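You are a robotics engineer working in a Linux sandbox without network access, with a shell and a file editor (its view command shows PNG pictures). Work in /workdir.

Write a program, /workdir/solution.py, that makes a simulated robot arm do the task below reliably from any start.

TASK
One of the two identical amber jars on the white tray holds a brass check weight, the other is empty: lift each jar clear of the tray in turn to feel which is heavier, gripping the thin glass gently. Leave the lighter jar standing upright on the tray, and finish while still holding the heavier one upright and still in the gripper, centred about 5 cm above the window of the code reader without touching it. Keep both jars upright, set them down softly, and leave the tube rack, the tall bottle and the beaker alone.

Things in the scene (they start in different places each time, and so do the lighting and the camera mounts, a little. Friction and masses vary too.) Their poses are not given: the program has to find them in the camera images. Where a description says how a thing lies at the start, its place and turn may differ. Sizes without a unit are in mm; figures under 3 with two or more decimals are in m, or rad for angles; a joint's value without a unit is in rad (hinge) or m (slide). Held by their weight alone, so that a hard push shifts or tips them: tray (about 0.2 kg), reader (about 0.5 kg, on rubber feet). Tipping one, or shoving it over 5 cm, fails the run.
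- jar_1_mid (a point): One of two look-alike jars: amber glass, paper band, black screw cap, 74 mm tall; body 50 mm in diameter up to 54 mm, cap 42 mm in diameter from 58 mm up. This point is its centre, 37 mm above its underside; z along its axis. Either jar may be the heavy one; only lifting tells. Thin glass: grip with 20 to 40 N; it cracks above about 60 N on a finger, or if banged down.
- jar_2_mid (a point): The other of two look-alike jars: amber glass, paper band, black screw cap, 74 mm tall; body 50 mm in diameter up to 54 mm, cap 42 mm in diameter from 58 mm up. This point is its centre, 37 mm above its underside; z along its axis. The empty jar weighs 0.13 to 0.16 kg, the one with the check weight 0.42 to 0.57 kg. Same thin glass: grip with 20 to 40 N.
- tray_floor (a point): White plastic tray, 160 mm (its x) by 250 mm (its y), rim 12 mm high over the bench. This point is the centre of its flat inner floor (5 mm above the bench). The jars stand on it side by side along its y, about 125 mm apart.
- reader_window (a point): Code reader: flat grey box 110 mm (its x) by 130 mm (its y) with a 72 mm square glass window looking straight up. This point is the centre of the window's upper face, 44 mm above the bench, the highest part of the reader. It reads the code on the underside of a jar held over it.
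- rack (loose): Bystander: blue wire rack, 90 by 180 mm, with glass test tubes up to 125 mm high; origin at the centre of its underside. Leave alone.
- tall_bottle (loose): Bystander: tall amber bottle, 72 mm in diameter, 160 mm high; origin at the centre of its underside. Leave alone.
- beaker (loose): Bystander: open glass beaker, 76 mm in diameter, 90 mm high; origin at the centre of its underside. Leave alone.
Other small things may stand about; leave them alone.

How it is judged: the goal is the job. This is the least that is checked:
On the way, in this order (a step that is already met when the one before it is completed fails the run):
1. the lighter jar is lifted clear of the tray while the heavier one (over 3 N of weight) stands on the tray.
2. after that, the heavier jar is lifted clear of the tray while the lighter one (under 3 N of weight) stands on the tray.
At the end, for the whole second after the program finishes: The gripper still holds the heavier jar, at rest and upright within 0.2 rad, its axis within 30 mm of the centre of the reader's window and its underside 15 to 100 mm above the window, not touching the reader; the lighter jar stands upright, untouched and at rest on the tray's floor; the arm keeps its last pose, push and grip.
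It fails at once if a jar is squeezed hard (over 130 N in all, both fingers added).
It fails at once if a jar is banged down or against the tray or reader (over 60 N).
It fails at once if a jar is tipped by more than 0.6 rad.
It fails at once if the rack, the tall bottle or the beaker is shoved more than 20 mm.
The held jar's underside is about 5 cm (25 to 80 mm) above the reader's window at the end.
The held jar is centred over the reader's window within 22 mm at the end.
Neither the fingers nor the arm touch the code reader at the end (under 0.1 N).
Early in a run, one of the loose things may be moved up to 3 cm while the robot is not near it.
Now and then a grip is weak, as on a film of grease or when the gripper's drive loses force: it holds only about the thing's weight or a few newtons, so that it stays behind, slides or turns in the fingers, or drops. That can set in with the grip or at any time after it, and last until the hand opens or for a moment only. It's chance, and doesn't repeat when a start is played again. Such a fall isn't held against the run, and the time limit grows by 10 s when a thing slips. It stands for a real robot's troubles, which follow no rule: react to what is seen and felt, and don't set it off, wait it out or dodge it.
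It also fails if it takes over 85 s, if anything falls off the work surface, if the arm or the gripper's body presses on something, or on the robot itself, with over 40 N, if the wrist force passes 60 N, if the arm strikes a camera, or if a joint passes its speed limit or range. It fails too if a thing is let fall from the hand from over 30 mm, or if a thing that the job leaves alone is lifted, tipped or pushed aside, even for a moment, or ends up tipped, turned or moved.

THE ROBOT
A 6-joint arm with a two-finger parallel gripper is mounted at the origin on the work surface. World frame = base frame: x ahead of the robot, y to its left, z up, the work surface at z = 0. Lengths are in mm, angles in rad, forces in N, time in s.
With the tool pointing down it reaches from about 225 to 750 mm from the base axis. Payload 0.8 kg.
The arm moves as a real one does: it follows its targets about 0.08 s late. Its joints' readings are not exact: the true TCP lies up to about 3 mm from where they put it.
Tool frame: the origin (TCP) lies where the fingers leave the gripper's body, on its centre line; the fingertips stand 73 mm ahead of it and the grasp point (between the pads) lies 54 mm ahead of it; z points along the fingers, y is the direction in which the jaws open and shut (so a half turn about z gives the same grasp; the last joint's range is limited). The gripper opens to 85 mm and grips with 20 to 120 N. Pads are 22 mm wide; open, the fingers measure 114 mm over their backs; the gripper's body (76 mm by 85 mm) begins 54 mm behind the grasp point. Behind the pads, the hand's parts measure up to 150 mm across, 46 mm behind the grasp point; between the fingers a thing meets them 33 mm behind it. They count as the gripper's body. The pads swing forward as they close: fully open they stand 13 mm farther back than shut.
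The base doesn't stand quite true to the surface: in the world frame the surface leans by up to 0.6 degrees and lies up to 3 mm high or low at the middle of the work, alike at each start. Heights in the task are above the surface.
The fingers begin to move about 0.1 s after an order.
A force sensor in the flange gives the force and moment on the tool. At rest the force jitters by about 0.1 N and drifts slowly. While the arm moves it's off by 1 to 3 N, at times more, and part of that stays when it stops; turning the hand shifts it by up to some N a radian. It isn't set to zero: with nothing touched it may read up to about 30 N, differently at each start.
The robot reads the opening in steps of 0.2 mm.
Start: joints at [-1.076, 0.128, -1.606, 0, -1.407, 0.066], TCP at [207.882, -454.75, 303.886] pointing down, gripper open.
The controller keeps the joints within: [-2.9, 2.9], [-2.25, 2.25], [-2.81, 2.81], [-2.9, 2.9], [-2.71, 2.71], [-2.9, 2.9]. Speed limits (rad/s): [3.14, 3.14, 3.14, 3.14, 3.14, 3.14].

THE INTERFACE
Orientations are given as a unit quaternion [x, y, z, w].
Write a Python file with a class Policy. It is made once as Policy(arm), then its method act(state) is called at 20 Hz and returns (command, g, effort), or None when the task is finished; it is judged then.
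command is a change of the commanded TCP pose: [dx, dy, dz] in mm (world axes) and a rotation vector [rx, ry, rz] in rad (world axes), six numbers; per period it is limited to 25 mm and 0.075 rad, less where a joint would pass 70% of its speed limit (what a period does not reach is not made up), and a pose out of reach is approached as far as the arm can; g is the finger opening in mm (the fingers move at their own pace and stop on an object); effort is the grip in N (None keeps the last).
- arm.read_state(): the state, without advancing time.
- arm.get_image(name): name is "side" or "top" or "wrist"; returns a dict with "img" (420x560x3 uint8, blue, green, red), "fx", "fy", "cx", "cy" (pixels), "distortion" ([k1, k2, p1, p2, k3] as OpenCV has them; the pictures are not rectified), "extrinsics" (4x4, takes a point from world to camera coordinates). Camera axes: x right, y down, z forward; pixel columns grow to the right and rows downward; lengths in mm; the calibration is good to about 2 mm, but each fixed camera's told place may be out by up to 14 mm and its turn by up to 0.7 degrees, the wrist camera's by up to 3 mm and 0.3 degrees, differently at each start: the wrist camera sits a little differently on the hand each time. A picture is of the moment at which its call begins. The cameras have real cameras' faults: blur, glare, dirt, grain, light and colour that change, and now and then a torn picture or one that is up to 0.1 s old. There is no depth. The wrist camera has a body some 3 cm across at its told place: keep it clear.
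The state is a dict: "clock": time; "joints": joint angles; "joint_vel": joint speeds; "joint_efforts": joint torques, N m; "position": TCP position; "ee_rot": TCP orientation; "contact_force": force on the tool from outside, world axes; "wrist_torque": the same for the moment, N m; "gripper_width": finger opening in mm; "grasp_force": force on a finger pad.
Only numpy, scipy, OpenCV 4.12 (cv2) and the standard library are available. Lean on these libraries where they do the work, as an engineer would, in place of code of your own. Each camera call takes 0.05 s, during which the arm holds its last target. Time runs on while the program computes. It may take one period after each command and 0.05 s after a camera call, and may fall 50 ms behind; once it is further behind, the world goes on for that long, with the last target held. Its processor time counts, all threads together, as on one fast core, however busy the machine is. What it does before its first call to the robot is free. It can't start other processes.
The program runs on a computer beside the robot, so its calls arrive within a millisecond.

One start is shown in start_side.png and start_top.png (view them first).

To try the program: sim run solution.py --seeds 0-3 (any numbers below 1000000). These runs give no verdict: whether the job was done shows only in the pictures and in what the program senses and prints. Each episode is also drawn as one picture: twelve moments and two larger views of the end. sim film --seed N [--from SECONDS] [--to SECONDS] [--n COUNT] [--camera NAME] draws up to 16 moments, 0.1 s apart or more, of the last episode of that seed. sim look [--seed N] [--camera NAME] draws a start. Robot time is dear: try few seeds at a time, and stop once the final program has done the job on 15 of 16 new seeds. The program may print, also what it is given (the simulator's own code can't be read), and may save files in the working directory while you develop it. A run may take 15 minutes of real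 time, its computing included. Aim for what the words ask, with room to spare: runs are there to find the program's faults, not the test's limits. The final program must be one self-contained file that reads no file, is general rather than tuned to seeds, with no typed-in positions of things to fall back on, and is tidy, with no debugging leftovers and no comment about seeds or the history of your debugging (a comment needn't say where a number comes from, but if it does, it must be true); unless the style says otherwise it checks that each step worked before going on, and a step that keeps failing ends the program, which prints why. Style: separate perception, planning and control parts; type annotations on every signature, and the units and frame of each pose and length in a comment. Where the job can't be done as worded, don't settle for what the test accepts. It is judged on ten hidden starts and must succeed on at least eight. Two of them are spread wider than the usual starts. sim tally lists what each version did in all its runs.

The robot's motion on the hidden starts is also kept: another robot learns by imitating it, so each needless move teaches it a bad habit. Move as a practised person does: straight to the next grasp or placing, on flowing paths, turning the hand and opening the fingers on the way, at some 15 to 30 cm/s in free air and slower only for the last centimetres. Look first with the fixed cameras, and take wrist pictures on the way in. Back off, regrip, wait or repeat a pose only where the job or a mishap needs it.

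View /workdir/start_side.png

View /workdir/start_top.png

```bash
cd /workdir; ls -la; sim --help; sim run --help; sim look --help; sim film --help; nproc; python3 -V
```

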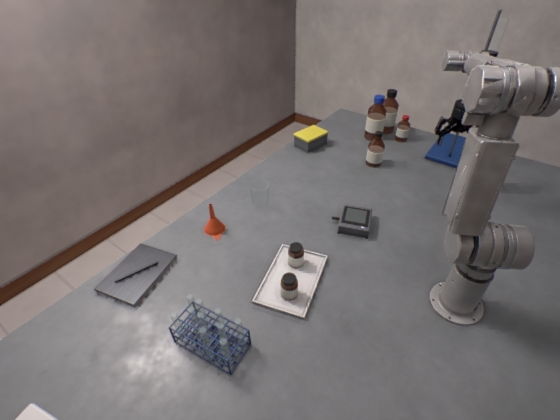

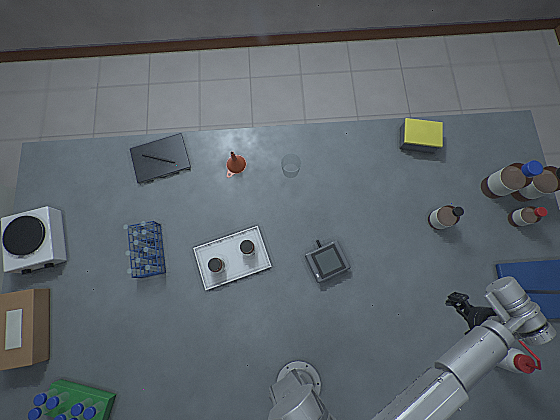

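```text
total 612
drwxr-xr-x  3 agent agent   4096 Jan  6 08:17 .
drwxr-xr-x 23 root  root    4096 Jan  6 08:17 ..
drwxr-xr-x  2 agent agent   4096 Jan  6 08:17 pics
-rw-r--r--  1 agent agent 221611 Jan  1  1970 start_side.png
-rw-r--r--  1 agent agent 386676 Jan  1  1970 start_top.png
usage: sim [-h] {run,look,film,tally} ...

positional arguments:
  {run,look,film,tally}

options:
  -h, --help            show this help message and exit
usage: sim run [-h] [--seeds SEEDS] [--film] program

positional arguments:
  program

options:
  -h, --help     show this help message and exit
  --seeds SEEDS
  --film
usage: sim look [-h] [--seed SEED] [--camera CAMERA]

options:
  -h, --help       show this help message and exit
  --seed SEED
  --camera CAMERA
usage: sim film [-h] [--seed SEED] [--from START] [--to STOP] [--n N]
                [--camera CAMERA]

options:
  -h, --help       show this help message and exit
  --seed SEED
  --from START
  --to STOP
  --n N
  --camera CAMERA
4
Python 3.13.15
```

```bash
cd /workdir; for s in 1 2 3; do sim look --seed $s; done; sim look --seed 1 --camera wrist; ls -la . pics; sim tally; python3 -c "import cv2,scipy,numpy;print(cv2.__version__,scipy.__version__,numpy.__version__)"; pip list 2>/dev/null
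```

```text
picture: /workdir/pics/look_1.png
picture: /workdir/pics/look_2.png
picture: /workdir/pics/look_3.png
picture: /workdir/pics/look_4.png
.:
total 612
drwxr-xr-x  3 agent agent   4096 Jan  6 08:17 .
drwxr-xr-x 23 root  root    4096 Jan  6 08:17 ..
drwxr-xr-x  2 agent agent   4096 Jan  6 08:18 pics
-rw-r--r--  1 agent agent 221611 Jan  1  1970 start_side.png
-rw-r--r--  1 agent agent 386676 Jan  1  1970 start_top.png

pics:
total 884
drwxr-xr-x 2 agent agent   4096 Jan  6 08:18 .
drwxr-xr-x 3 agent agent   4096 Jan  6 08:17 ..
-rw-r--r-- 1 agent agent 210158 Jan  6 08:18 look_1.png
-rw-r--r-- 1 agent agent 223916 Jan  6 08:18 look_2.png
-rw-r--r-- 1 agent agent 246547 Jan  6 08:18 look_3.png
-rw-r--r-- 1 agent agent 207422 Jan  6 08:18 look_4.png
no runs yet
4.12.0 1.16.1 2.3.5
```

View /workdir/pics/look_1.png

View /workdir/pics/look_2.png

View /workdir/pics/look_3.png

View /workdir/pics/look_4.png

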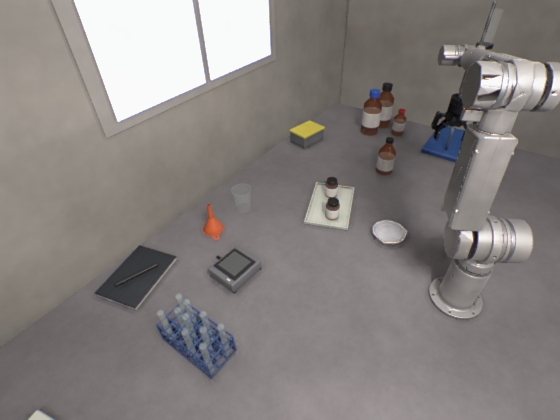

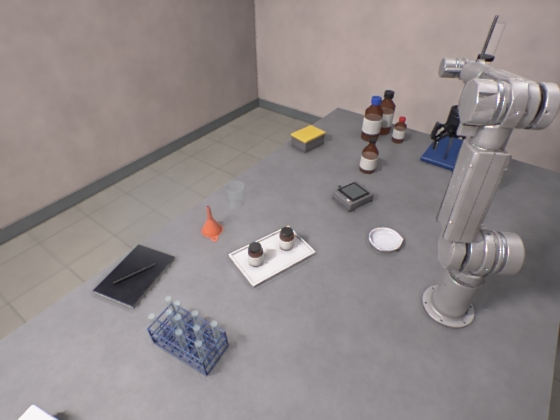

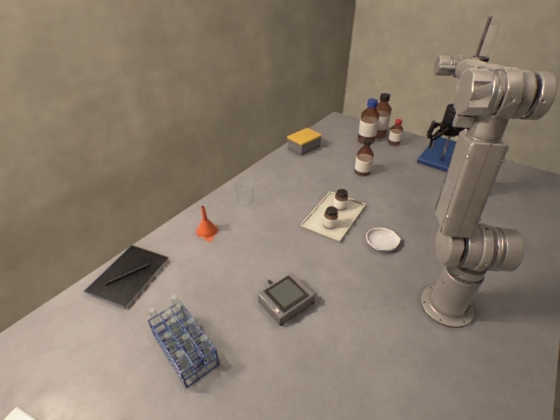

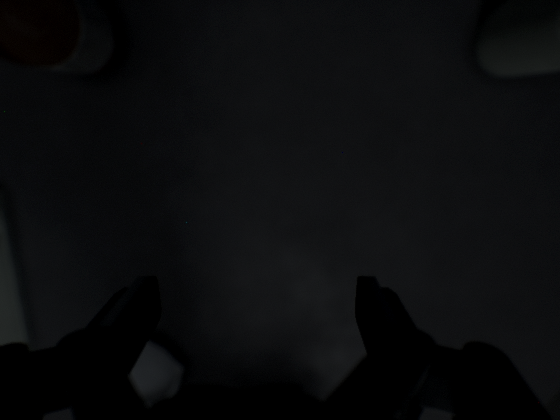

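```bash
cd /workdir; mkdir -p dev data; cat > dev/probe0.py <<'E'
import pickle,time,os,glob,numpy as np
class Policy:
    def __init__(s,arm): s.arm=arm
    def act(s,st):
        d={'st':st}
        for n in ['top','side','wrist']:
            d[n]=[s.arm.get_image(n) for _ in range(2)]
        k=len(glob.glob('/workdir/data/p0_*'))
        pickle.dump(d,open('/workdir/data/p0_%d.pkl'%time.time_ns(),'wb'))
        print(st)
        for n in ['top','side','wrist']:
            print(n,{k:v for k,v in d[n][0].items() if k!='img'})
        return None
E
sim run dev/probe0.py --seeds 0-1; ls data
```

```text
seed 0: ran (1.6 s)
  peaks (forces smoothed over 0.04 s; joint_speed as a share of its limit): {'wrist_N': 0.01, 'joint_speed': 0.0}
  printed:
    {'clock': 0.0, 'joints': array([-1.07630914e+00,  1.28227911e-01, -1.60730450e+00,  1.38152359e-04,
           -1.40699376e+00,  6.58888792e-02]), 'joint_vel': array([ 0.00135507, -0.00099597, -0.00239823, -0.00163923, -0.00324139,
           -0.00024198]), 'joint_efforts': array([ 7.78791847e-02, -1.77109413e+01,  1.27245213e+01, -5.10241839e-01,
            3.95413452e-03,  1.42819967e-03]), 'position': array([ 207.77506976, -454.49583708,  303.45719695]), 'ee_rot': array([ 8.41355259e-01, -5.40482289e-01, -3.75438387e-04, -2.85578394e-04]), 'contact_force': array([ 2.64001936,  4.47075793, -7.45003052]), 'wrist_torque': array([ 0.14213905, -0.01966921,  0.03919369]), 'grasp_force': 0.0, 'gripper_width': 85.355}
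    top {'fx': 320.4075, 'fy': 320.45125, 'cx': 281.24125000000004, 'cy': 205.66750000000002, 'distortion': array([-0.03299,  0.0374 ,  0.00034, -0.00014, -0.01302]), 'extrinsics': array([[-2.96735555e-02, -9.99554954e-01, -3.06168400e-03,
             2.51536699e+01],
           [-9.75283250e-01,  2.96237026e-02, -2.18963510e-01,
             6.02852198e+02],
           [ 2.18956760e-01, -3.51141674e-03, -9.75728245e-01,
             1.06640992e+03],
           [ 0.00000000e+00,  0.00000000e+00,  0.00000000e+00,
             1.00000000e+00]])}
    side {'fx': 342.97375, 'fy': 342.57124999999996, 'cx': 283.70875, 'cy': 212.5975, 'distortion': array([-5.293e-02,  5.821e-02,  7.000e-05,  2.400e-04, -1.911e-02]), 'extrinsics': array([[-8.03042477e-01, -5.95542479e-01,  2.12587756e-02,
             4.87792522e+02],
           [-4.05716855e-01,  5.20252040e-01, -7.51486293e-01,
             2.68561585e+02],
           [ 4.36482088e-01, -6.12100458e-01, -6.59406109e-01,
             9.80243631e+02],
           [ 0.00000000e+00,  0.00000000e+00,  0.00000000e+00,
             1.00000000e+00]])}
    wrist {'fx': 341.15375, 'fy': 340.78625, 'cx': 281.90625, 'cy': 209.00125, 'distortion': array([-5.504e-02,  6.295e-02, -9.800e-04,  9.000e-05, -2.065e-02]), 'extrinsics': array([[-9.09495920e-01, -4.15712848e-01, -1.09485135e-05,
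            -7.31128415e+00],
           [-3.95289624e-01,  8.64805869e-01,  3.09607689e-01,
             4.35064654e+02],
           [-1.28698426e-01,  2.81591258e-01, -9.50864385e-01,
             5.35311316e+02],
           [ 0.00000000e+00,  0.00000000e+00,  0.00000000e+00,
             1.00000000e+00]])}
seed 1: ran (1.6 s)
  peaks (forces smoothed over 0.04 s; joint_speed as a share of its limit): {'wrist_N': 0.01, 'joint_speed': 0.0}
  printed:
    {'clock': 0.0, 'joints': array([-1.07630400e+00,  1.28232617e-01, -1.60731166e+00,  1.33040299e-04,
           -1.40699231e+00,  6.59024635e-02]), 'joint_vel': array([-0.0006306 ,  0.00040379, -0.00197472, -0.00056367,  0.00228412,
            0.00226349]), 'joint_efforts': array([ 7.86334759e-02, -1.77155024e+01,  1.27262428e+01, -5.09725279e-01,
            7.79783498e-03,  3.27600699e-03]), 'position': array([ 207.77564612, -454.49395536,  303.45183226]), 'ee_rot': array([ 8.41353200e-01, -5.40485491e-01, -3.81219806e-04, -2.85889873e-04]), 'contact_force': array([ 0.49907681, -4.69229091, -1.93269799]), 'wrist_torque': array([ 0.01393516,  0.00587609, -0.00038557]), 'grasp_force': 0.0, 'gripper_width': 85.355}
    top {'fx': 320.4075, 'fy': 320.45125, 'cx': 281.24125000000004, 'cy': 205.66750000000002, 'distortion': array([-0.03299,  0.0374 ,  0.00034, -0.00014, -0.01302]), 'extrinsics': array([[-3.81614302e-02, -9.99154410e-01, -1.53026352e-02,
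             5.52795970e+01],
           [-9.73109002e-01,  4.06391900e-02, -2.26731839e-01,
             5.87317570e+02],
           [ 2.27162003e-01,  6.23872086e-03, -9.73837000e-01,
             1.08178360e+03],
           [ 0.00000000e+00,  0.00000000e+00,  0.00000000e+00,
             1.00000000e+00]])}
    side {'fx': 342.97375, 'fy': 342.57124999999996, 'cx': 283.70875, 'cy': 212.5975, 'distortion': array([-5.293e-02,  5.821e-02,  7.000e-05,  2.400e-04, -1.911e-02]), 'extrinsics': array([[-8.22845327e-01, -5.68201682e-01, -8.50983552e-03,
             5.01352459e+02],
           [-3.70382731e-01,  5.47609388e-01, -7.50293669e-01,
             2.48562970e+02],
           [ 4.30978191e-01, -6.14223743e-01, -6.61049917e-01,
             1.00212219e+03],
           [ 0.00000000e+00,  0.00000000e+00,  0.00000000e+00,
             1.00000000e+00]])}
    wrist {'fx': 341.15375, 'fy': 340.78625, 'cx': 281.90625, 'cy': 209.00125, 'distortion': array([-5.504e-02,  6.295e-02, -9.800e-04,  9.000e-05, -2.065e-02]), 'extrinsics': array([[-9.09495920e-01, -4.15712848e-01, -1.09485135e-05,
            -7.31410394e+00],
           [-3.95289624e-01,  8.64805869e-01,  3.09607689e-01,
             4.35063211e+02],
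           [-1.28698426e-01,  2.81591258e-01, -9.50864385e-01,
             5.35315811e+02],
           [ 0.00000000e+00,  0.00000000e+00,  0.00000000e+00,
             1.00000000e+00]])}
2 run
p0_1799223534794450724.pkl
p0_1799223535260061957.pkl
```

```bash
cd /workdir; sed -i '/print(/d;/for n in .*:$/{x;s/^/x/;/xx/{x;d};x}' dev/probe0.py; cat dev/probe0.py; sim run dev/probe0.py --seeds 2-15 | tail -3
cat > dev/mont.py <<'E'
import pickle,glob,cv2,numpy as np
D=[pickle.load(open(f,'rb')) for f in sorted(glob.glob('data/p0_*'))]
for k in range(0,len(D),8):
  for n in ['top','wrist','side']:
    ims=[d[n][0]['img'] for d in D[k:k+8]]
    if n=='top': ims=[cv2.resize(i[110:380,100:480],None,fx=1.3,fy=1.3,interpolation=cv2.INTER_CUBIC) for i in ims]
    ims+= [ims[0]*0]
    cv2.imwrite(f'pics/m_{n}{k}.png',np.vstack([np.hstack(ims[i:i+3]) for i in (0,3,6)]))
from scipy.spatial.transform import Rotation as R
d=D[0];T=np.eye(4);T[:3,:3]=R.from_quat(d['st']['ee_rot']).as_matrix();T[:3,3]=d['st']['position']
np.set_printoptions(suppress=True,precision=3)
print(np.linalg.inv(T)@np.linalg.inv(d['wrist'][0]['extrinsics']));print(T)
for n in ['top','side']: print(np.linalg.inv(d[n][0]['extrinsics'])[:3,3])
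E
python3 dev/mont.py
```

```text
import pickle,time,os,glob,numpy as np
class Policy:
    def __init__(s,arm): s.arm=arm
    def act(s,st):
        d={'st':st}
        for n in ['top','side','wrist']:
            d[n]=[s.arm.get_image(n) for _ in range(2)]
        k=len(glob.glob('/workdir/data/p0_*'))
        pickle.dump(d,open('/workdir/data/p0_%d.pkl'%time.time_ns(),'wb'))
        return None
seed 15: ran (1.6 s)
  peaks (forces smoothed over 0.04 s; joint_speed as a share of its limit): {'wrist_N': 0.01, 'joint_speed': 0.0}
14 run
[[ -0.     -0.951  -0.309  79.621]
 [  1.     -0.      0.      7.349]
 [ -0.     -0.309   0.951 -70.938]
 [  0.      0.      0.      1.   ]]
[[   0.416   -0.909   -0.     207.776]
 [  -0.909   -0.416    0.001 -454.494]
 [  -0.001   -0.      -1.     303.452]
 [   0.       0.       0.       1.   ]]
[ 327.893   24.616 1187.49 ]
[ 72.706 764.281 853.214]
```

View /workdir/pics/m_top0.png

View /workdir/pics/m_top8.png

View /workdir/pics/m_wrist0.png

View /workdir/pics/m_side8.png

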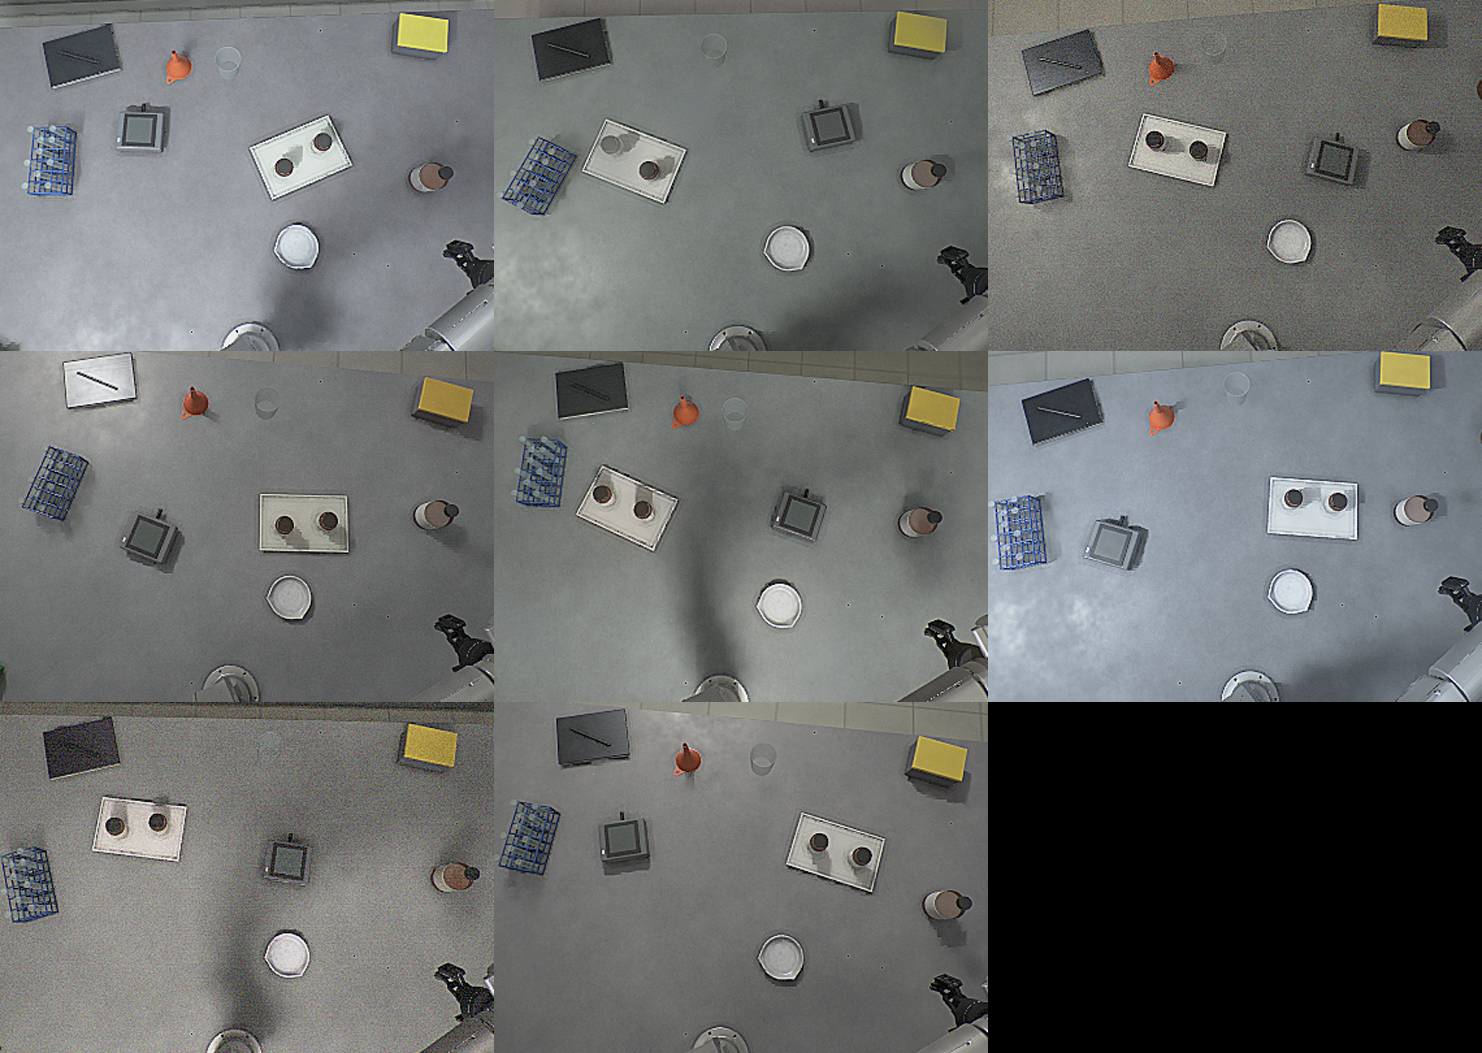

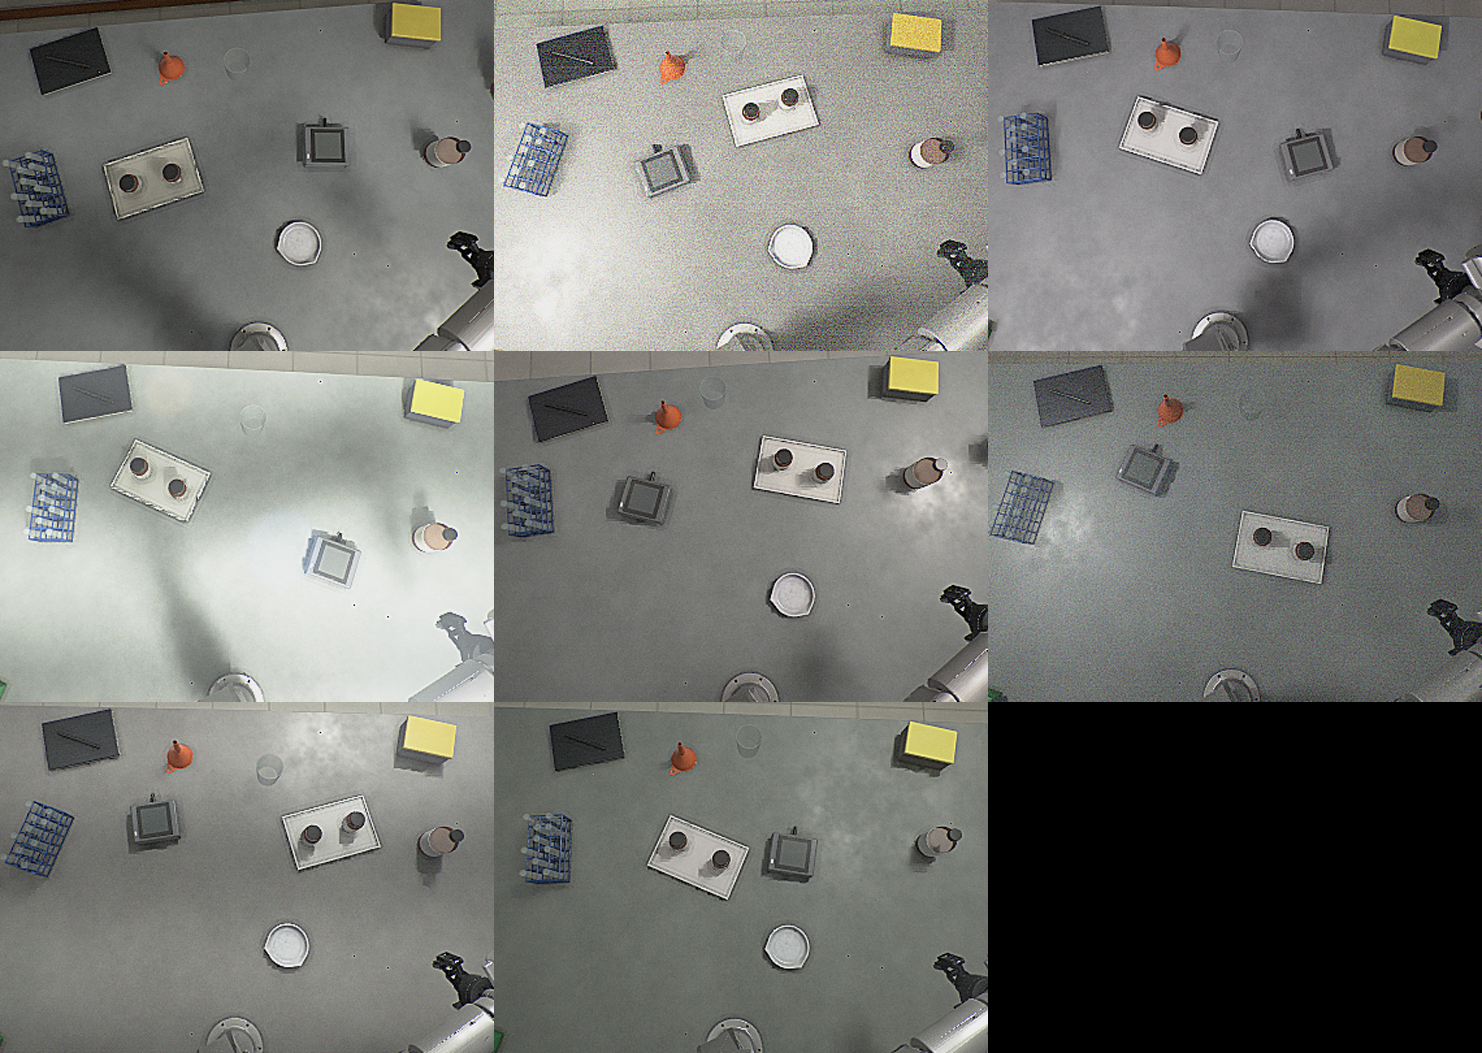

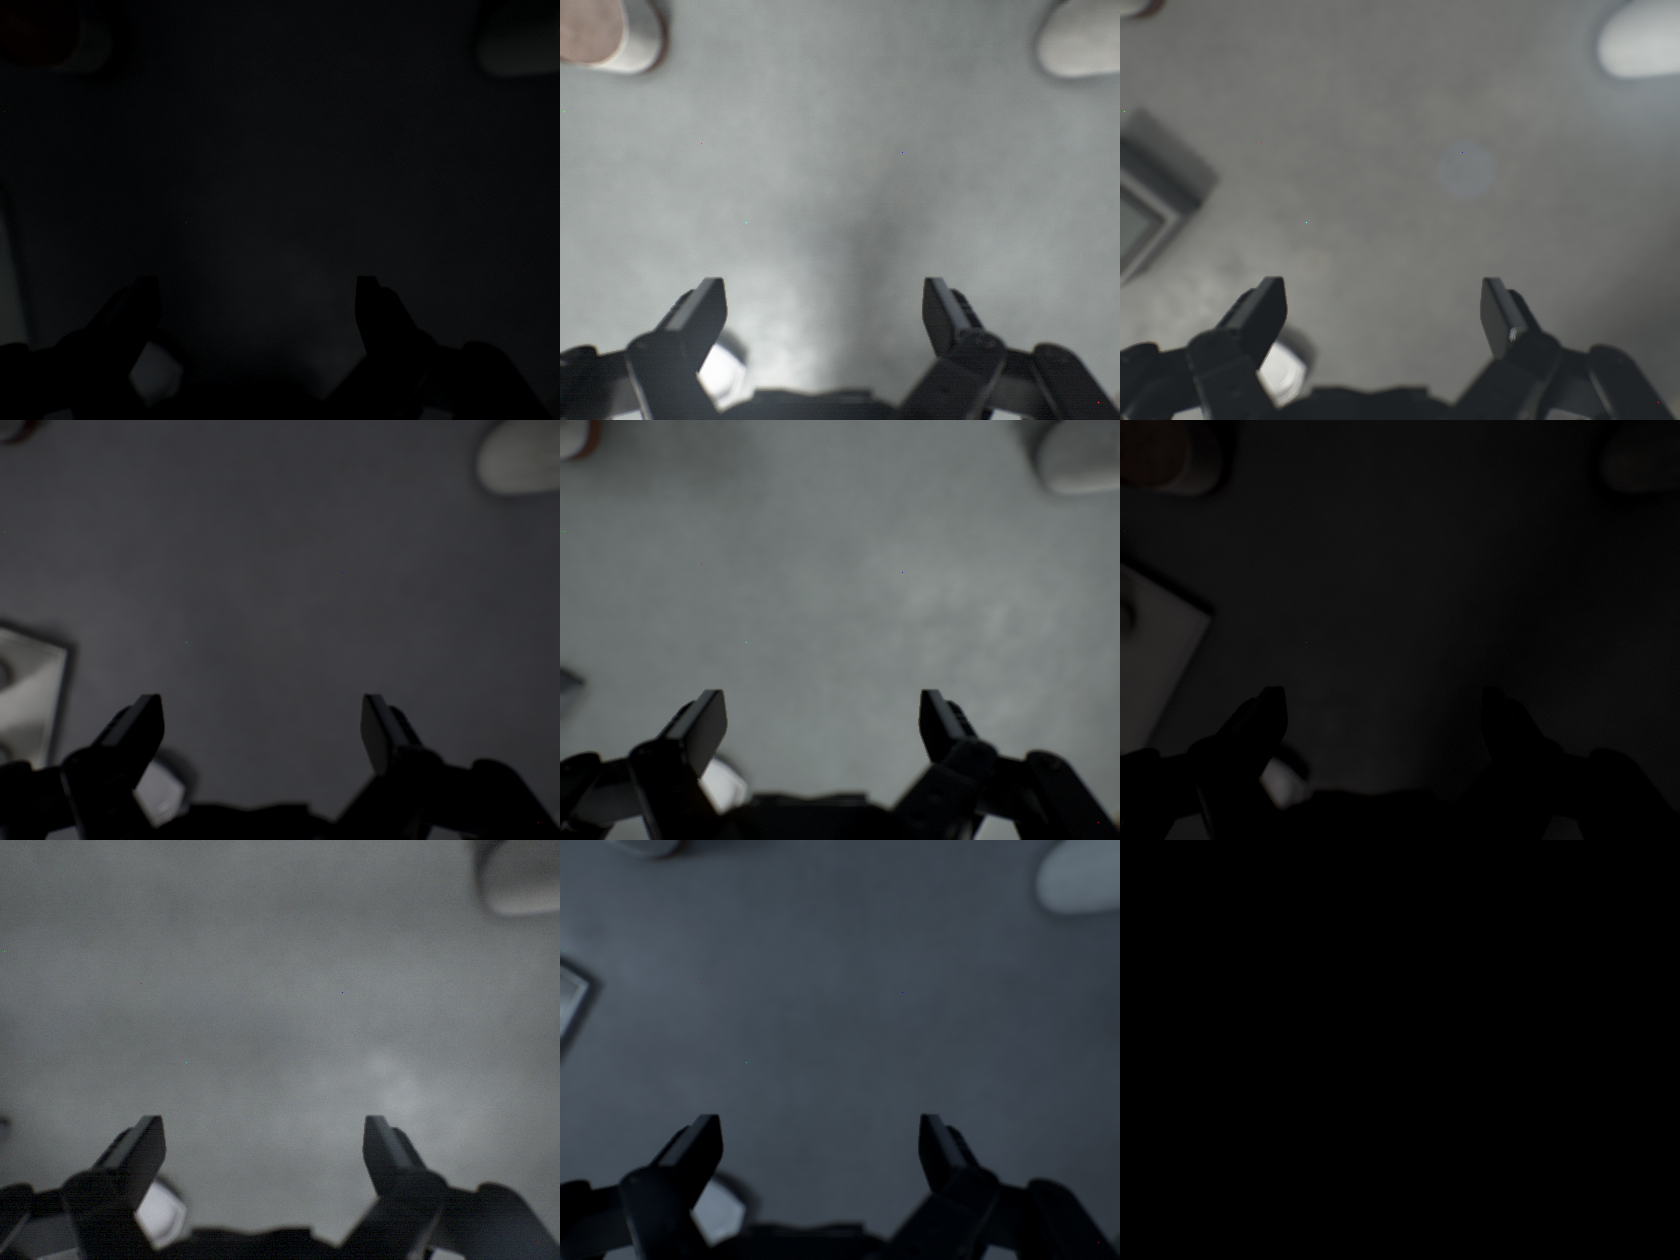

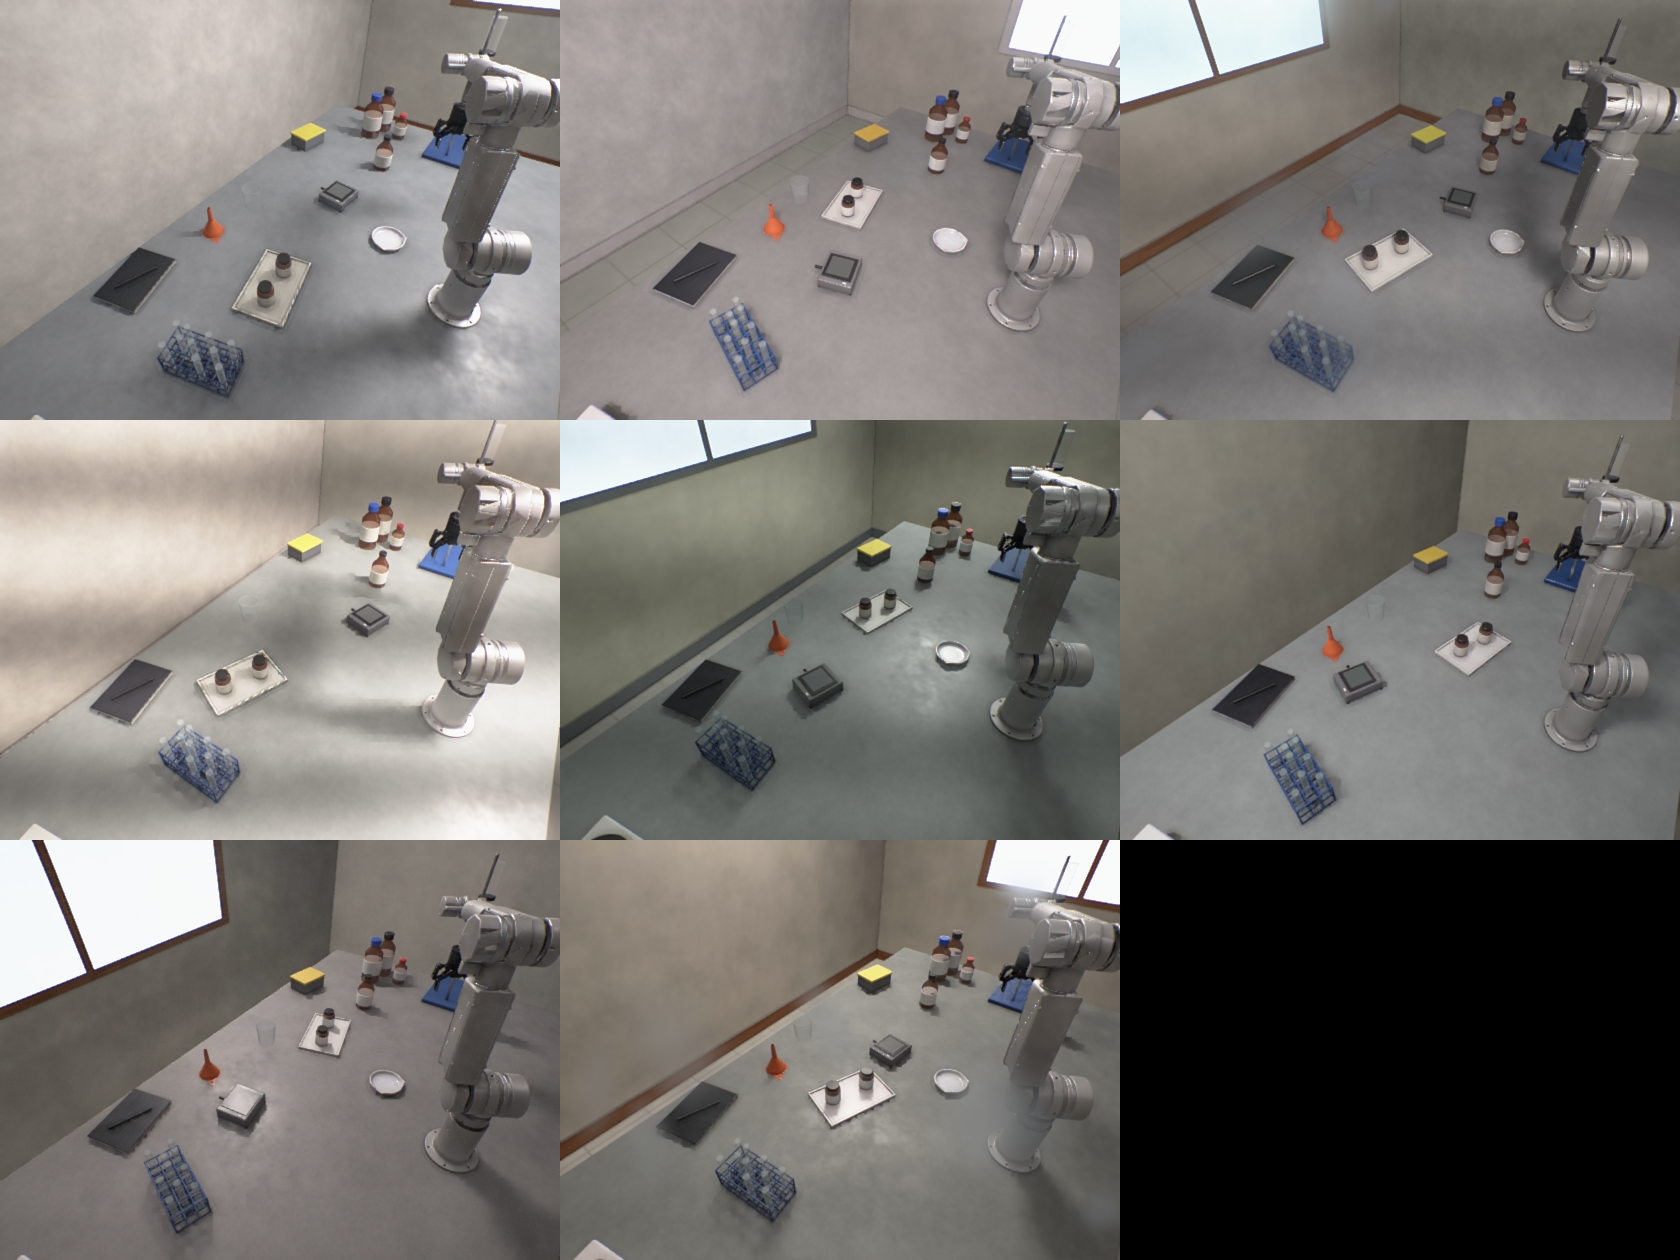

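```bash
cd /workdir; cat > dev/ortho.py <<'E'
import pickle,glob,cv2,numpy as np
D=[pickle.load(open(f,'rb')) for f in sorted(glob.glob('data/p0_*'))]
def proj(v,P):
    E=v['extrinsics'];c=P@E[:3,:3].T+E[:3,3];x=c[...,0]/c[...,2];y=c[...,1]/c[...,2]
    k1,k2,p1,p2,k3=v['distortion'];r=x*x+y*y;g=1+r*(k1+r*(k2+r*k3))
    return np.stack([v['fx']*(x*g+2*p1*x*y+p2*(r+2*x*x))+v['cx'],v['fy']*(y*g+p1*(r+2*y*y)+2*p2*x*y)+v['cy']],-1).astype(np.float32)
def ortho(v,z,xs,ys):
    X,Y=np.meshgrid(xs,ys,indexing='ij');return cv2.remap(v['img'],proj(v,np.stack([X,Y,X*0+z],-1)),None,cv2.INTER_CUBIC)
if __name__=='__main__':
    xs=np.arange(700,300,-1.3);ys=np.arange(500,-500,-1.3)
    cv2.imwrite('pics/o.png',np.vstack([np.hstack([ortho(D[i][n][0],44,xs,ys) for n in('top','side')]) for i in (1,5,11,14)]))
E
python3 dev/ortho.py
```

View /workdir/pics/o.png

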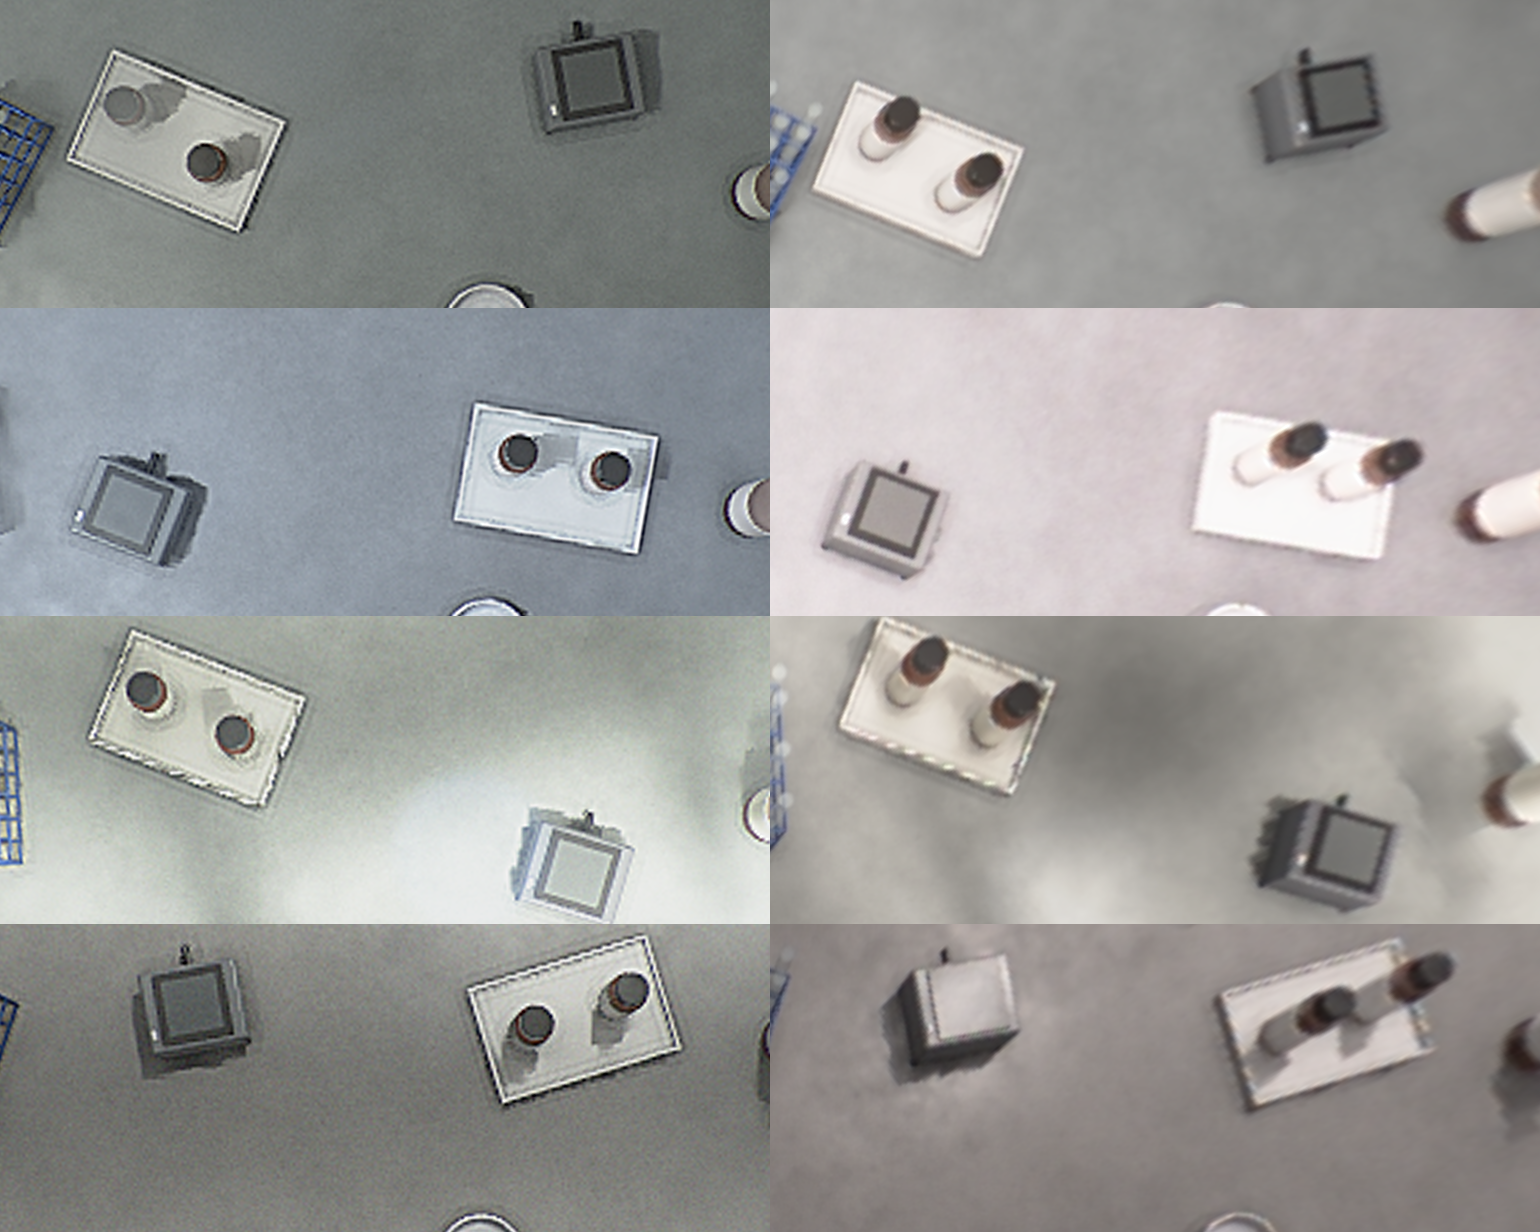

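```bash
cd /workdir; cat > dev/coarse.py <<'E'
import sys;sys.path.insert(0,'dev')
from ortho import *
import time
cv2.setNumThreads(1)
def plane(v,z,lo,hi,s):
    xs=np.arange(lo[0],hi[0],s);ys=np.arange(lo[1],hi[1],s);X,Y=np.meshgrid(xs,ys,indexing='ij')
    g=np.log(cv2.cvtColor(v['img'],cv2.COLOR_BGR2GRAY).astype(np.float32)+10)
    return cv2.remap(g,proj(v,np.stack([X,Y,X*0+z],-1)),None,cv2.INTER_LINEAR,borderMode=cv2.BORDER_REPLICATE),xs,ys
def shift(a,d):
    return cv2.warpAffine(a,np.float32([[1,0,-d[1]],[0,1,-d[0]]]),a.shape[::-1])
def rect(g,s,yaw,half,kind):
    # four side responses
    n=int(np.hypot(*half)/s)+6;i=np.arange(-n,n+1)*s;X,Y=np.meshgrid(i,i,indexing='ij')
    u=X*np.cos(yaw)+Y*np.sin(yaw);w=-X*np.sin(yaw)+Y*np.cos(yaw)
def tmpl(kind,yaw,s):
    n=int({'tray':165,'reader':70}[kind]/s);i=np.arange(-n,n+1)*s;X,Y=np.meshgrid(i,i,indexing='ij')
    u=np.abs(X*np.cos(yaw)+Y*np.sin(yaw));w=np.abs(-X*np.sin(yaw)+Y*np.cos(yaw))
    band=lambda d,a,b:np.clip((d-a)/s+.5,0,1)*np.clip((b-d)/s+.5,0,1)
    if kind=='tray':
        d=np.maximum(u-80,w-125);p=band(d,-20,0);m=band(d,0,12)
    else:
        d=np.maximum(u,w);p=band(d,24,36)+band(d,46,53);m=band(d,36,46)
    return (p/p.sum()-m/m.sum()).astype(np.float32),(p+m).astype(np.float32)
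def score(v,kind,z,s,yaws):
    g,xs,ys=plane(v,z,(150,-600),(850,600),s)
    S=[]
    for y in yaws:
        k,m=tmpl(kind,y,s);m/=m.sum()
        f=lambda a,k:cv2.filter2D(a,-1,k,borderType=cv2.BORDER_REPLICATE)
        mu=f(g,m);var=np.maximum(f(g*g,m)-mu*mu,0)
        S.append(f(g,k)/2/np.sqrt(var+.03**2))
    return np.array(S),xs,ys
if __name__=='__main__':
  for i,d in enumerate(D):
    out=''
    for kind,z,s,yaws in(('tray',10,6.,np.radians(np.arange(-90,90,6))),('reader',44,3.5,np.radians(np.arange(-45,45,9)))):
      for n in('top','side'):
        t=time.time();S,xs,ys=score(d[n][0],kind,z,s,yaws);t=time.time()-t
        a,b,c=np.unravel_index(S.argmax(),S.shape);M=S.max(0);X,Y=np.meshgrid(xs,ys,indexing='ij');M[np.hypot(X-xs[b],Y-ys[c])<60]=0
        out+=f'| {xs[b]:4.0f} {ys[c]:4.0f} {np.degrees(yaws[a]):3.0f} s{S.max():.2f}/{M.max():.2f} {t:.2f} '
    print(i,out)
E
python3 dev/coarse.py
```

```text
0 |  504 -150  18 s0.56/0.41 0.11 |  504 -156  18 s0.61/0.42 0.11 |  591  306   0 s0.73/0.34 0.09 |  594  289   0 s0.71/0.32 0.09 
1 |  522  282 -24 s0.59/0.41 0.11 |  498  288 -24 s0.52/0.41 0.11 |  598 -271   9 s0.80/0.35 0.08 |  574 -240   9 s0.75/0.33 0.08 
2 |  564  150 -18 s0.64/0.44 0.11 |  624  192  72 s0.45/0.39 0.11 |  486 -288 -18 s0.73/0.36 0.08 |  486 -264 -18 s0.75/0.34 0.08 
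3 |  474 -174   6 s0.54/0.40 0.11 |  474 -138   6 s0.49/0.39 0.11 |  395  258 -18 s0.76/0.34 0.08 |  395  264 -18 s0.78/0.34 0.08 
4 |  492  318 -18 s0.51/0.38 0.11 |  492  318 -18 s0.54/0.42 0.11 |  500 -173 -18 s0.79/0.34 0.08 |  504 -159 -18 s0.69/0.29 0.08 
5 |  486 -228 -12 s0.65/0.47 0.11 |  630  456 -78 s0.35/0.34 0.11 |  437  334 -18 s0.66/0.32 0.08 |  434  342 -18 s0.79/0.30 0.08 
6 |  600  282  -6 s0.64/0.41 0.11 |  576  342  84 s0.48/0.46 0.11 |  514 -142  -9 s0.79/0.37 0.08 |  518 -134  -9 s0.74/0.32 0.09 
7 |  570 -276 -12 s0.57/0.40 0.11 |  840   78  84 s0.38/0.38 0.11 |  535  328  18 s0.75/0.34 0.08 |  538  342  18 s0.70/0.33 0.08 
8 |  480  246  12 s0.53/0.41 0.11 |  474  234  12 s0.53/0.43 0.11 |  521 -254  -9 s0.78/0.34 0.08 |  514 -260  -9 s0.68/0.30 0.08 
9 |  666 -102  12 s0.63/0.40 0.11 |  636  -24  12 s0.53/0.42 0.11 |  500  216  18 s0.73/0.33 0.08 |  476  236  18 s0.79/0.28 0.08 
10 |  558  168 -18 s0.51/0.43 0.11 |  240 -600   0 s0.40/0.38 0.11 |  496 -229  18 s0.76/0.35 0.08 |  496 -201  18 s0.78/0.27 0.08 
11 |  576  252 -24 s0.51/0.40 0.11 |  660  276  66 s0.48/0.40 0.11 |  367 -250 -18 s0.77/0.34 0.08 |  395 -254 -18 s0.68/0.30 0.08 
12 |  612 -192 -18 s0.50/0.39 0.11 |  726 -600   6 s0.44/0.41 0.11 |  556  261 -18 s0.77/0.32 0.08 |  556  264 -18 s0.69/0.31 0.08 
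13 |  408 -132 -12 s0.65/0.43 0.11 |  444 -108  78 s0.36/0.35 0.11 |  630  258 -27 s0.62/0.31 0.08 |  605  254 -27 s0.72/0.33 0.08 
14 |  582 -252  18 s0.48/0.38 0.11 |  594 -264  18 s0.52/0.41 0.11 |  594  250   9 s0.79/0.36 0.08 |  580  541 -18 s0.39/0.34 0.08 
15 |  510  126 -18 s0.55/0.40 0.11 |  498  126 -18 s0.52/0.48 0.11 |  521 -142  -9 s0.68/0.36 0.08 |  507 -131  -9 s0.51/0.38 0.08
```

```bash
cd /workdir; cat > dev/coarse.py <<'E'
import sys;sys.path.insert(0,'dev')
from ortho import *
import time
cv2.setNumThreads(1)
def field(v,z,lo,hi,s):
    xs=np.arange(lo[0],hi[0],s);ys=np.arange(lo[1],hi[1],s);X,Y=np.meshgrid(xs,ys,indexing='ij')
    g=np.log(cv2.cvtColor(v['img'],cv2.COLOR_BGR2GRAY).astype(np.float32)+10)
    g=cv2.remap(g,proj(v,np.stack([X,Y,X*0+z],-1)),None,cv2.INTER_LINEAR,borderMode=cv2.BORDER_REPLICATE)
    g=cv2.GaussianBlur(g,(0,0),.8)
    gx=cv2.Sobel(g,-1,0,1);gy=cv2.Sobel(g,-1,1,0);m=cv2.magnitude(gx,gy);m=np.sqrt(m*m+(3*np.median(m))**2)
    return gx/m,gy/m,xs,ys
def rect(a,b,sg):
    P=[];N=[]
    for n,h,l in(((1,0),a,b),((-1,0),a,b),((0,1),b,a),((0,-1),b,a)):
        n=np.array(n,float);t=np.arange(-l+2,l-1,2.)[:,None];P.append(n*h+t*n[::-1]);N.append(t*0+sg*n)
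    return np.vstack(P),np.vstack(N)
a=np.linspace(0,2*np.pi,60,endpoint=False);C=np.c_[np.cos(a),np.sin(a)]
SH={'tray':rect(80,125,-1),'reader':tuple(np.vstack(q) for q in zip(rect(36,36,-1),rect(46,46,1))),'cap':(C*22,C)}
def score(v,kind,z,s,yaws):
    gx,gy,xs,ys=field(v,z,(150,-600),(850,600),s)
    S=[];P,N=SH[kind];n=int(np.linalg.norm(P,axis=1).max()/s)+2
    for y in yaws:
        R=np.array([[np.cos(y),np.sin(y)],[-np.sin(y),np.cos(y)]]);ij=np.rint(P@R/s).astype(int)+n
        k=np.zeros((2*n+1,2*n+1,2),np.float32);np.add.at(k,(ij[:,0],ij[:,1]),N@R/len(N))
        f=lambda a,k:cv2.filter2D(a,-1,k,borderType=cv2.BORDER_CONSTANT)
        S.append(f(gx,k[...,0])+f(gy,k[...,1]))
    return np.array(S),xs,ys
if __name__=='__main__':
  for i,d in enumerate(D):
    out=''
    for kind,z,s,yaws in(('tray',12,5.,np.radians(np.arange(-90,90,5))),('reader',44,3.5,np.radians(np.arange(-45,45,9))),('cap',77,3.5,[0])):
      for n in('top','side'):
        t=time.time();S,xs,ys=score(d[n][0],kind,z,s,yaws);t=time.time()-t
        a,b,c=np.unravel_index(S.argmax(),S.shape);M=S.max(0);X,Y=np.meshgrid(xs,ys,indexing='ij');M[np.hypot(X-xs[b],Y-ys[c])<60]=0
        out+=f'| {xs[b]:4.0f} {ys[c]:4.0f} {np.degrees(yaws[a]):3.0f} {S.max():.2f}/{M.max():.2f} '
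        if kind=='cap':
            b,c=np.unravel_index(M.argmax(),M.shape);M[np.hypot(X-xs[b],Y-ys[c])<60]=0;out+=f'{xs[b]:4.0f} {ys[c]:4.0f} {M.max():.2f}'
    print(i,out)
E
time python3 dev/coarse.py
```

```text
0 |  505 -150  20 0.86/0.49 |  505 -160  20 0.94/0.47 |  591  306   0 0.94/0.53 |  594  292   0 0.94/0.55 |  465  -92   0 0.95/0.86  434 -523 0.84|  532 -208   0 0.95/0.93  465 -100 0.76
1 |  520  280 -25 0.83/0.46 |  500  290 -20 0.86/0.52 |  598 -271   9 0.98/0.68 |  574 -240   9 0.95/0.55 |  486  226   0 0.82/0.82  458 -540 0.72|  458  247   0 0.98/0.97  528  348 0.75
2 |  565  155 -20 0.92/0.46 |  565  160 -20 0.72/0.52 |  486 -288 -18 0.93/0.56 |  486 -264 -18 0.96/0.54 |  584  205   0 0.81/0.74  546 -565 0.65|  584  230   0 0.92/0.90  542  110 0.77
3 |  475 -175   5 0.96/0.52 |  480 -160   5 0.87/0.50 |  395  258 -18 0.96/0.52 |  395  264 -18 0.97/0.49 |  479 -232   0 0.94/0.89  458 -117 0.82|  458 -103   0 0.94/0.93  479 -226 0.78
4 |  490  315 -20 0.88/0.49 |  490  320 -20 0.90/0.52 |  500 -173 -18 0.97/0.55 |  507 -159 -18 0.91/0.39 |  479  254   0 0.94/0.91  518  376 0.84|  476  272   0 0.94/0.94  507  387 0.78
5 |  485 -230 -10 0.95/0.55 |  490 -225 -10 0.75/0.41 |  437  334 -18 0.93/0.50 |  434  342 -18 0.97/0.52 |  510 -176   0 0.95/0.93  486 -285 0.73|  486 -271   0 0.95/0.94  507 -156 0.77
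6 |  600  280  -5 0.92/0.51 |  615  285  -5 0.78/0.64 |  514 -142  -9 0.96/0.49 |  518 -134  -9 0.97/0.47 |  608  219   0 0.93/0.89  598  342 0.65|  616  236   0 0.95/0.94  602  356 0.77
7 |  570 -275 -10 0.81/0.54 |  575 -260 -10 0.70/0.47 |  535  328  18 0.96/0.58 |  538  342  18 0.96/0.52 |  552 -334   0 0.93/0.91  584 -218 0.78|  580 -190   0 0.93/0.90  552 -310 0.85
8 |  480  245  15 0.78/0.47 |  475  230  15 0.82/0.47 |  521 -254  -9 0.96/0.53 |  514 -260  -9 0.92/0.48 |  490  184   0 0.98/0.98  472  303 0.82|  476  180   0 0.95/0.95  458  296 0.83
9 |  670 -100  10 0.76/0.45 |  645  -65  15 0.88/0.50 |  500  216  18 0.94/0.49 |  476  236  18 0.97/0.41 |  654  -36   0 0.86/0.83  686 -152 0.71|  619    2   0 0.95/0.95  658 -106 0.84
10 |  555  165 -15 0.91/0.47 |  550  180 -15 0.72/0.55 |  496 -229  18 0.96/0.51 |  496 -201  18 0.96/0.51 |  542  104   0 0.88/0.87  591  222 0.82|  577  250   0 0.96/0.95  538  135 0.75
11 |  575  250 -20 0.77/0.42 |  605  250 -20 0.82/0.52 |  364 -250 -18 0.96/0.51 |  398 -254 -18 0.95/0.55 |  546  198   0 0.91/0.91  602  306 0.81|  570  198   0 0.95/0.93  626  314 0.79
12 |  615 -190 -15 0.80/0.44 |  630 -180 -15 0.55/0.50 |  556  261 -18 0.97/0.53 |  556  264 -18 0.96/0.56 |  633 -131   0 0.82/0.79  577 -558 0.76|  584 -212   0 0.93/0.92  630 -103 0.87
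13 |  410 -130 -10 0.94/0.47 |  395 -140 -10 0.81/0.49 |  630  258 -27 0.84/0.47 |  605  254 -18 0.94/0.51 |  434  -75   0 0.96/0.93  395 -187 0.77|  412  -75   0 0.95/0.94  374 -187 0.79
14 |  585 -255  15 0.78/0.42 |  595 -265  15 0.84/0.46 |  594  250   9 0.98/0.60 |  580  541 -18 0.68/0.46 |  556 -274   0 0.77/0.76  580  482 0.73|  560 -166   0 0.91/0.91  602 -288 0.85
15 |  505  125 -20 0.92/0.50 |  500  130 -20 0.78/0.55 |  521 -142  -9 0.94/0.64 |  507 -131  -9 0.84/0.53 |  493   58   0 0.98/0.84  538  180 0.72|  465   93   0 0.90/0.87  510  212 0.86

real	0m6.090s
user	0m6.264s
sys	0m0.116s
```

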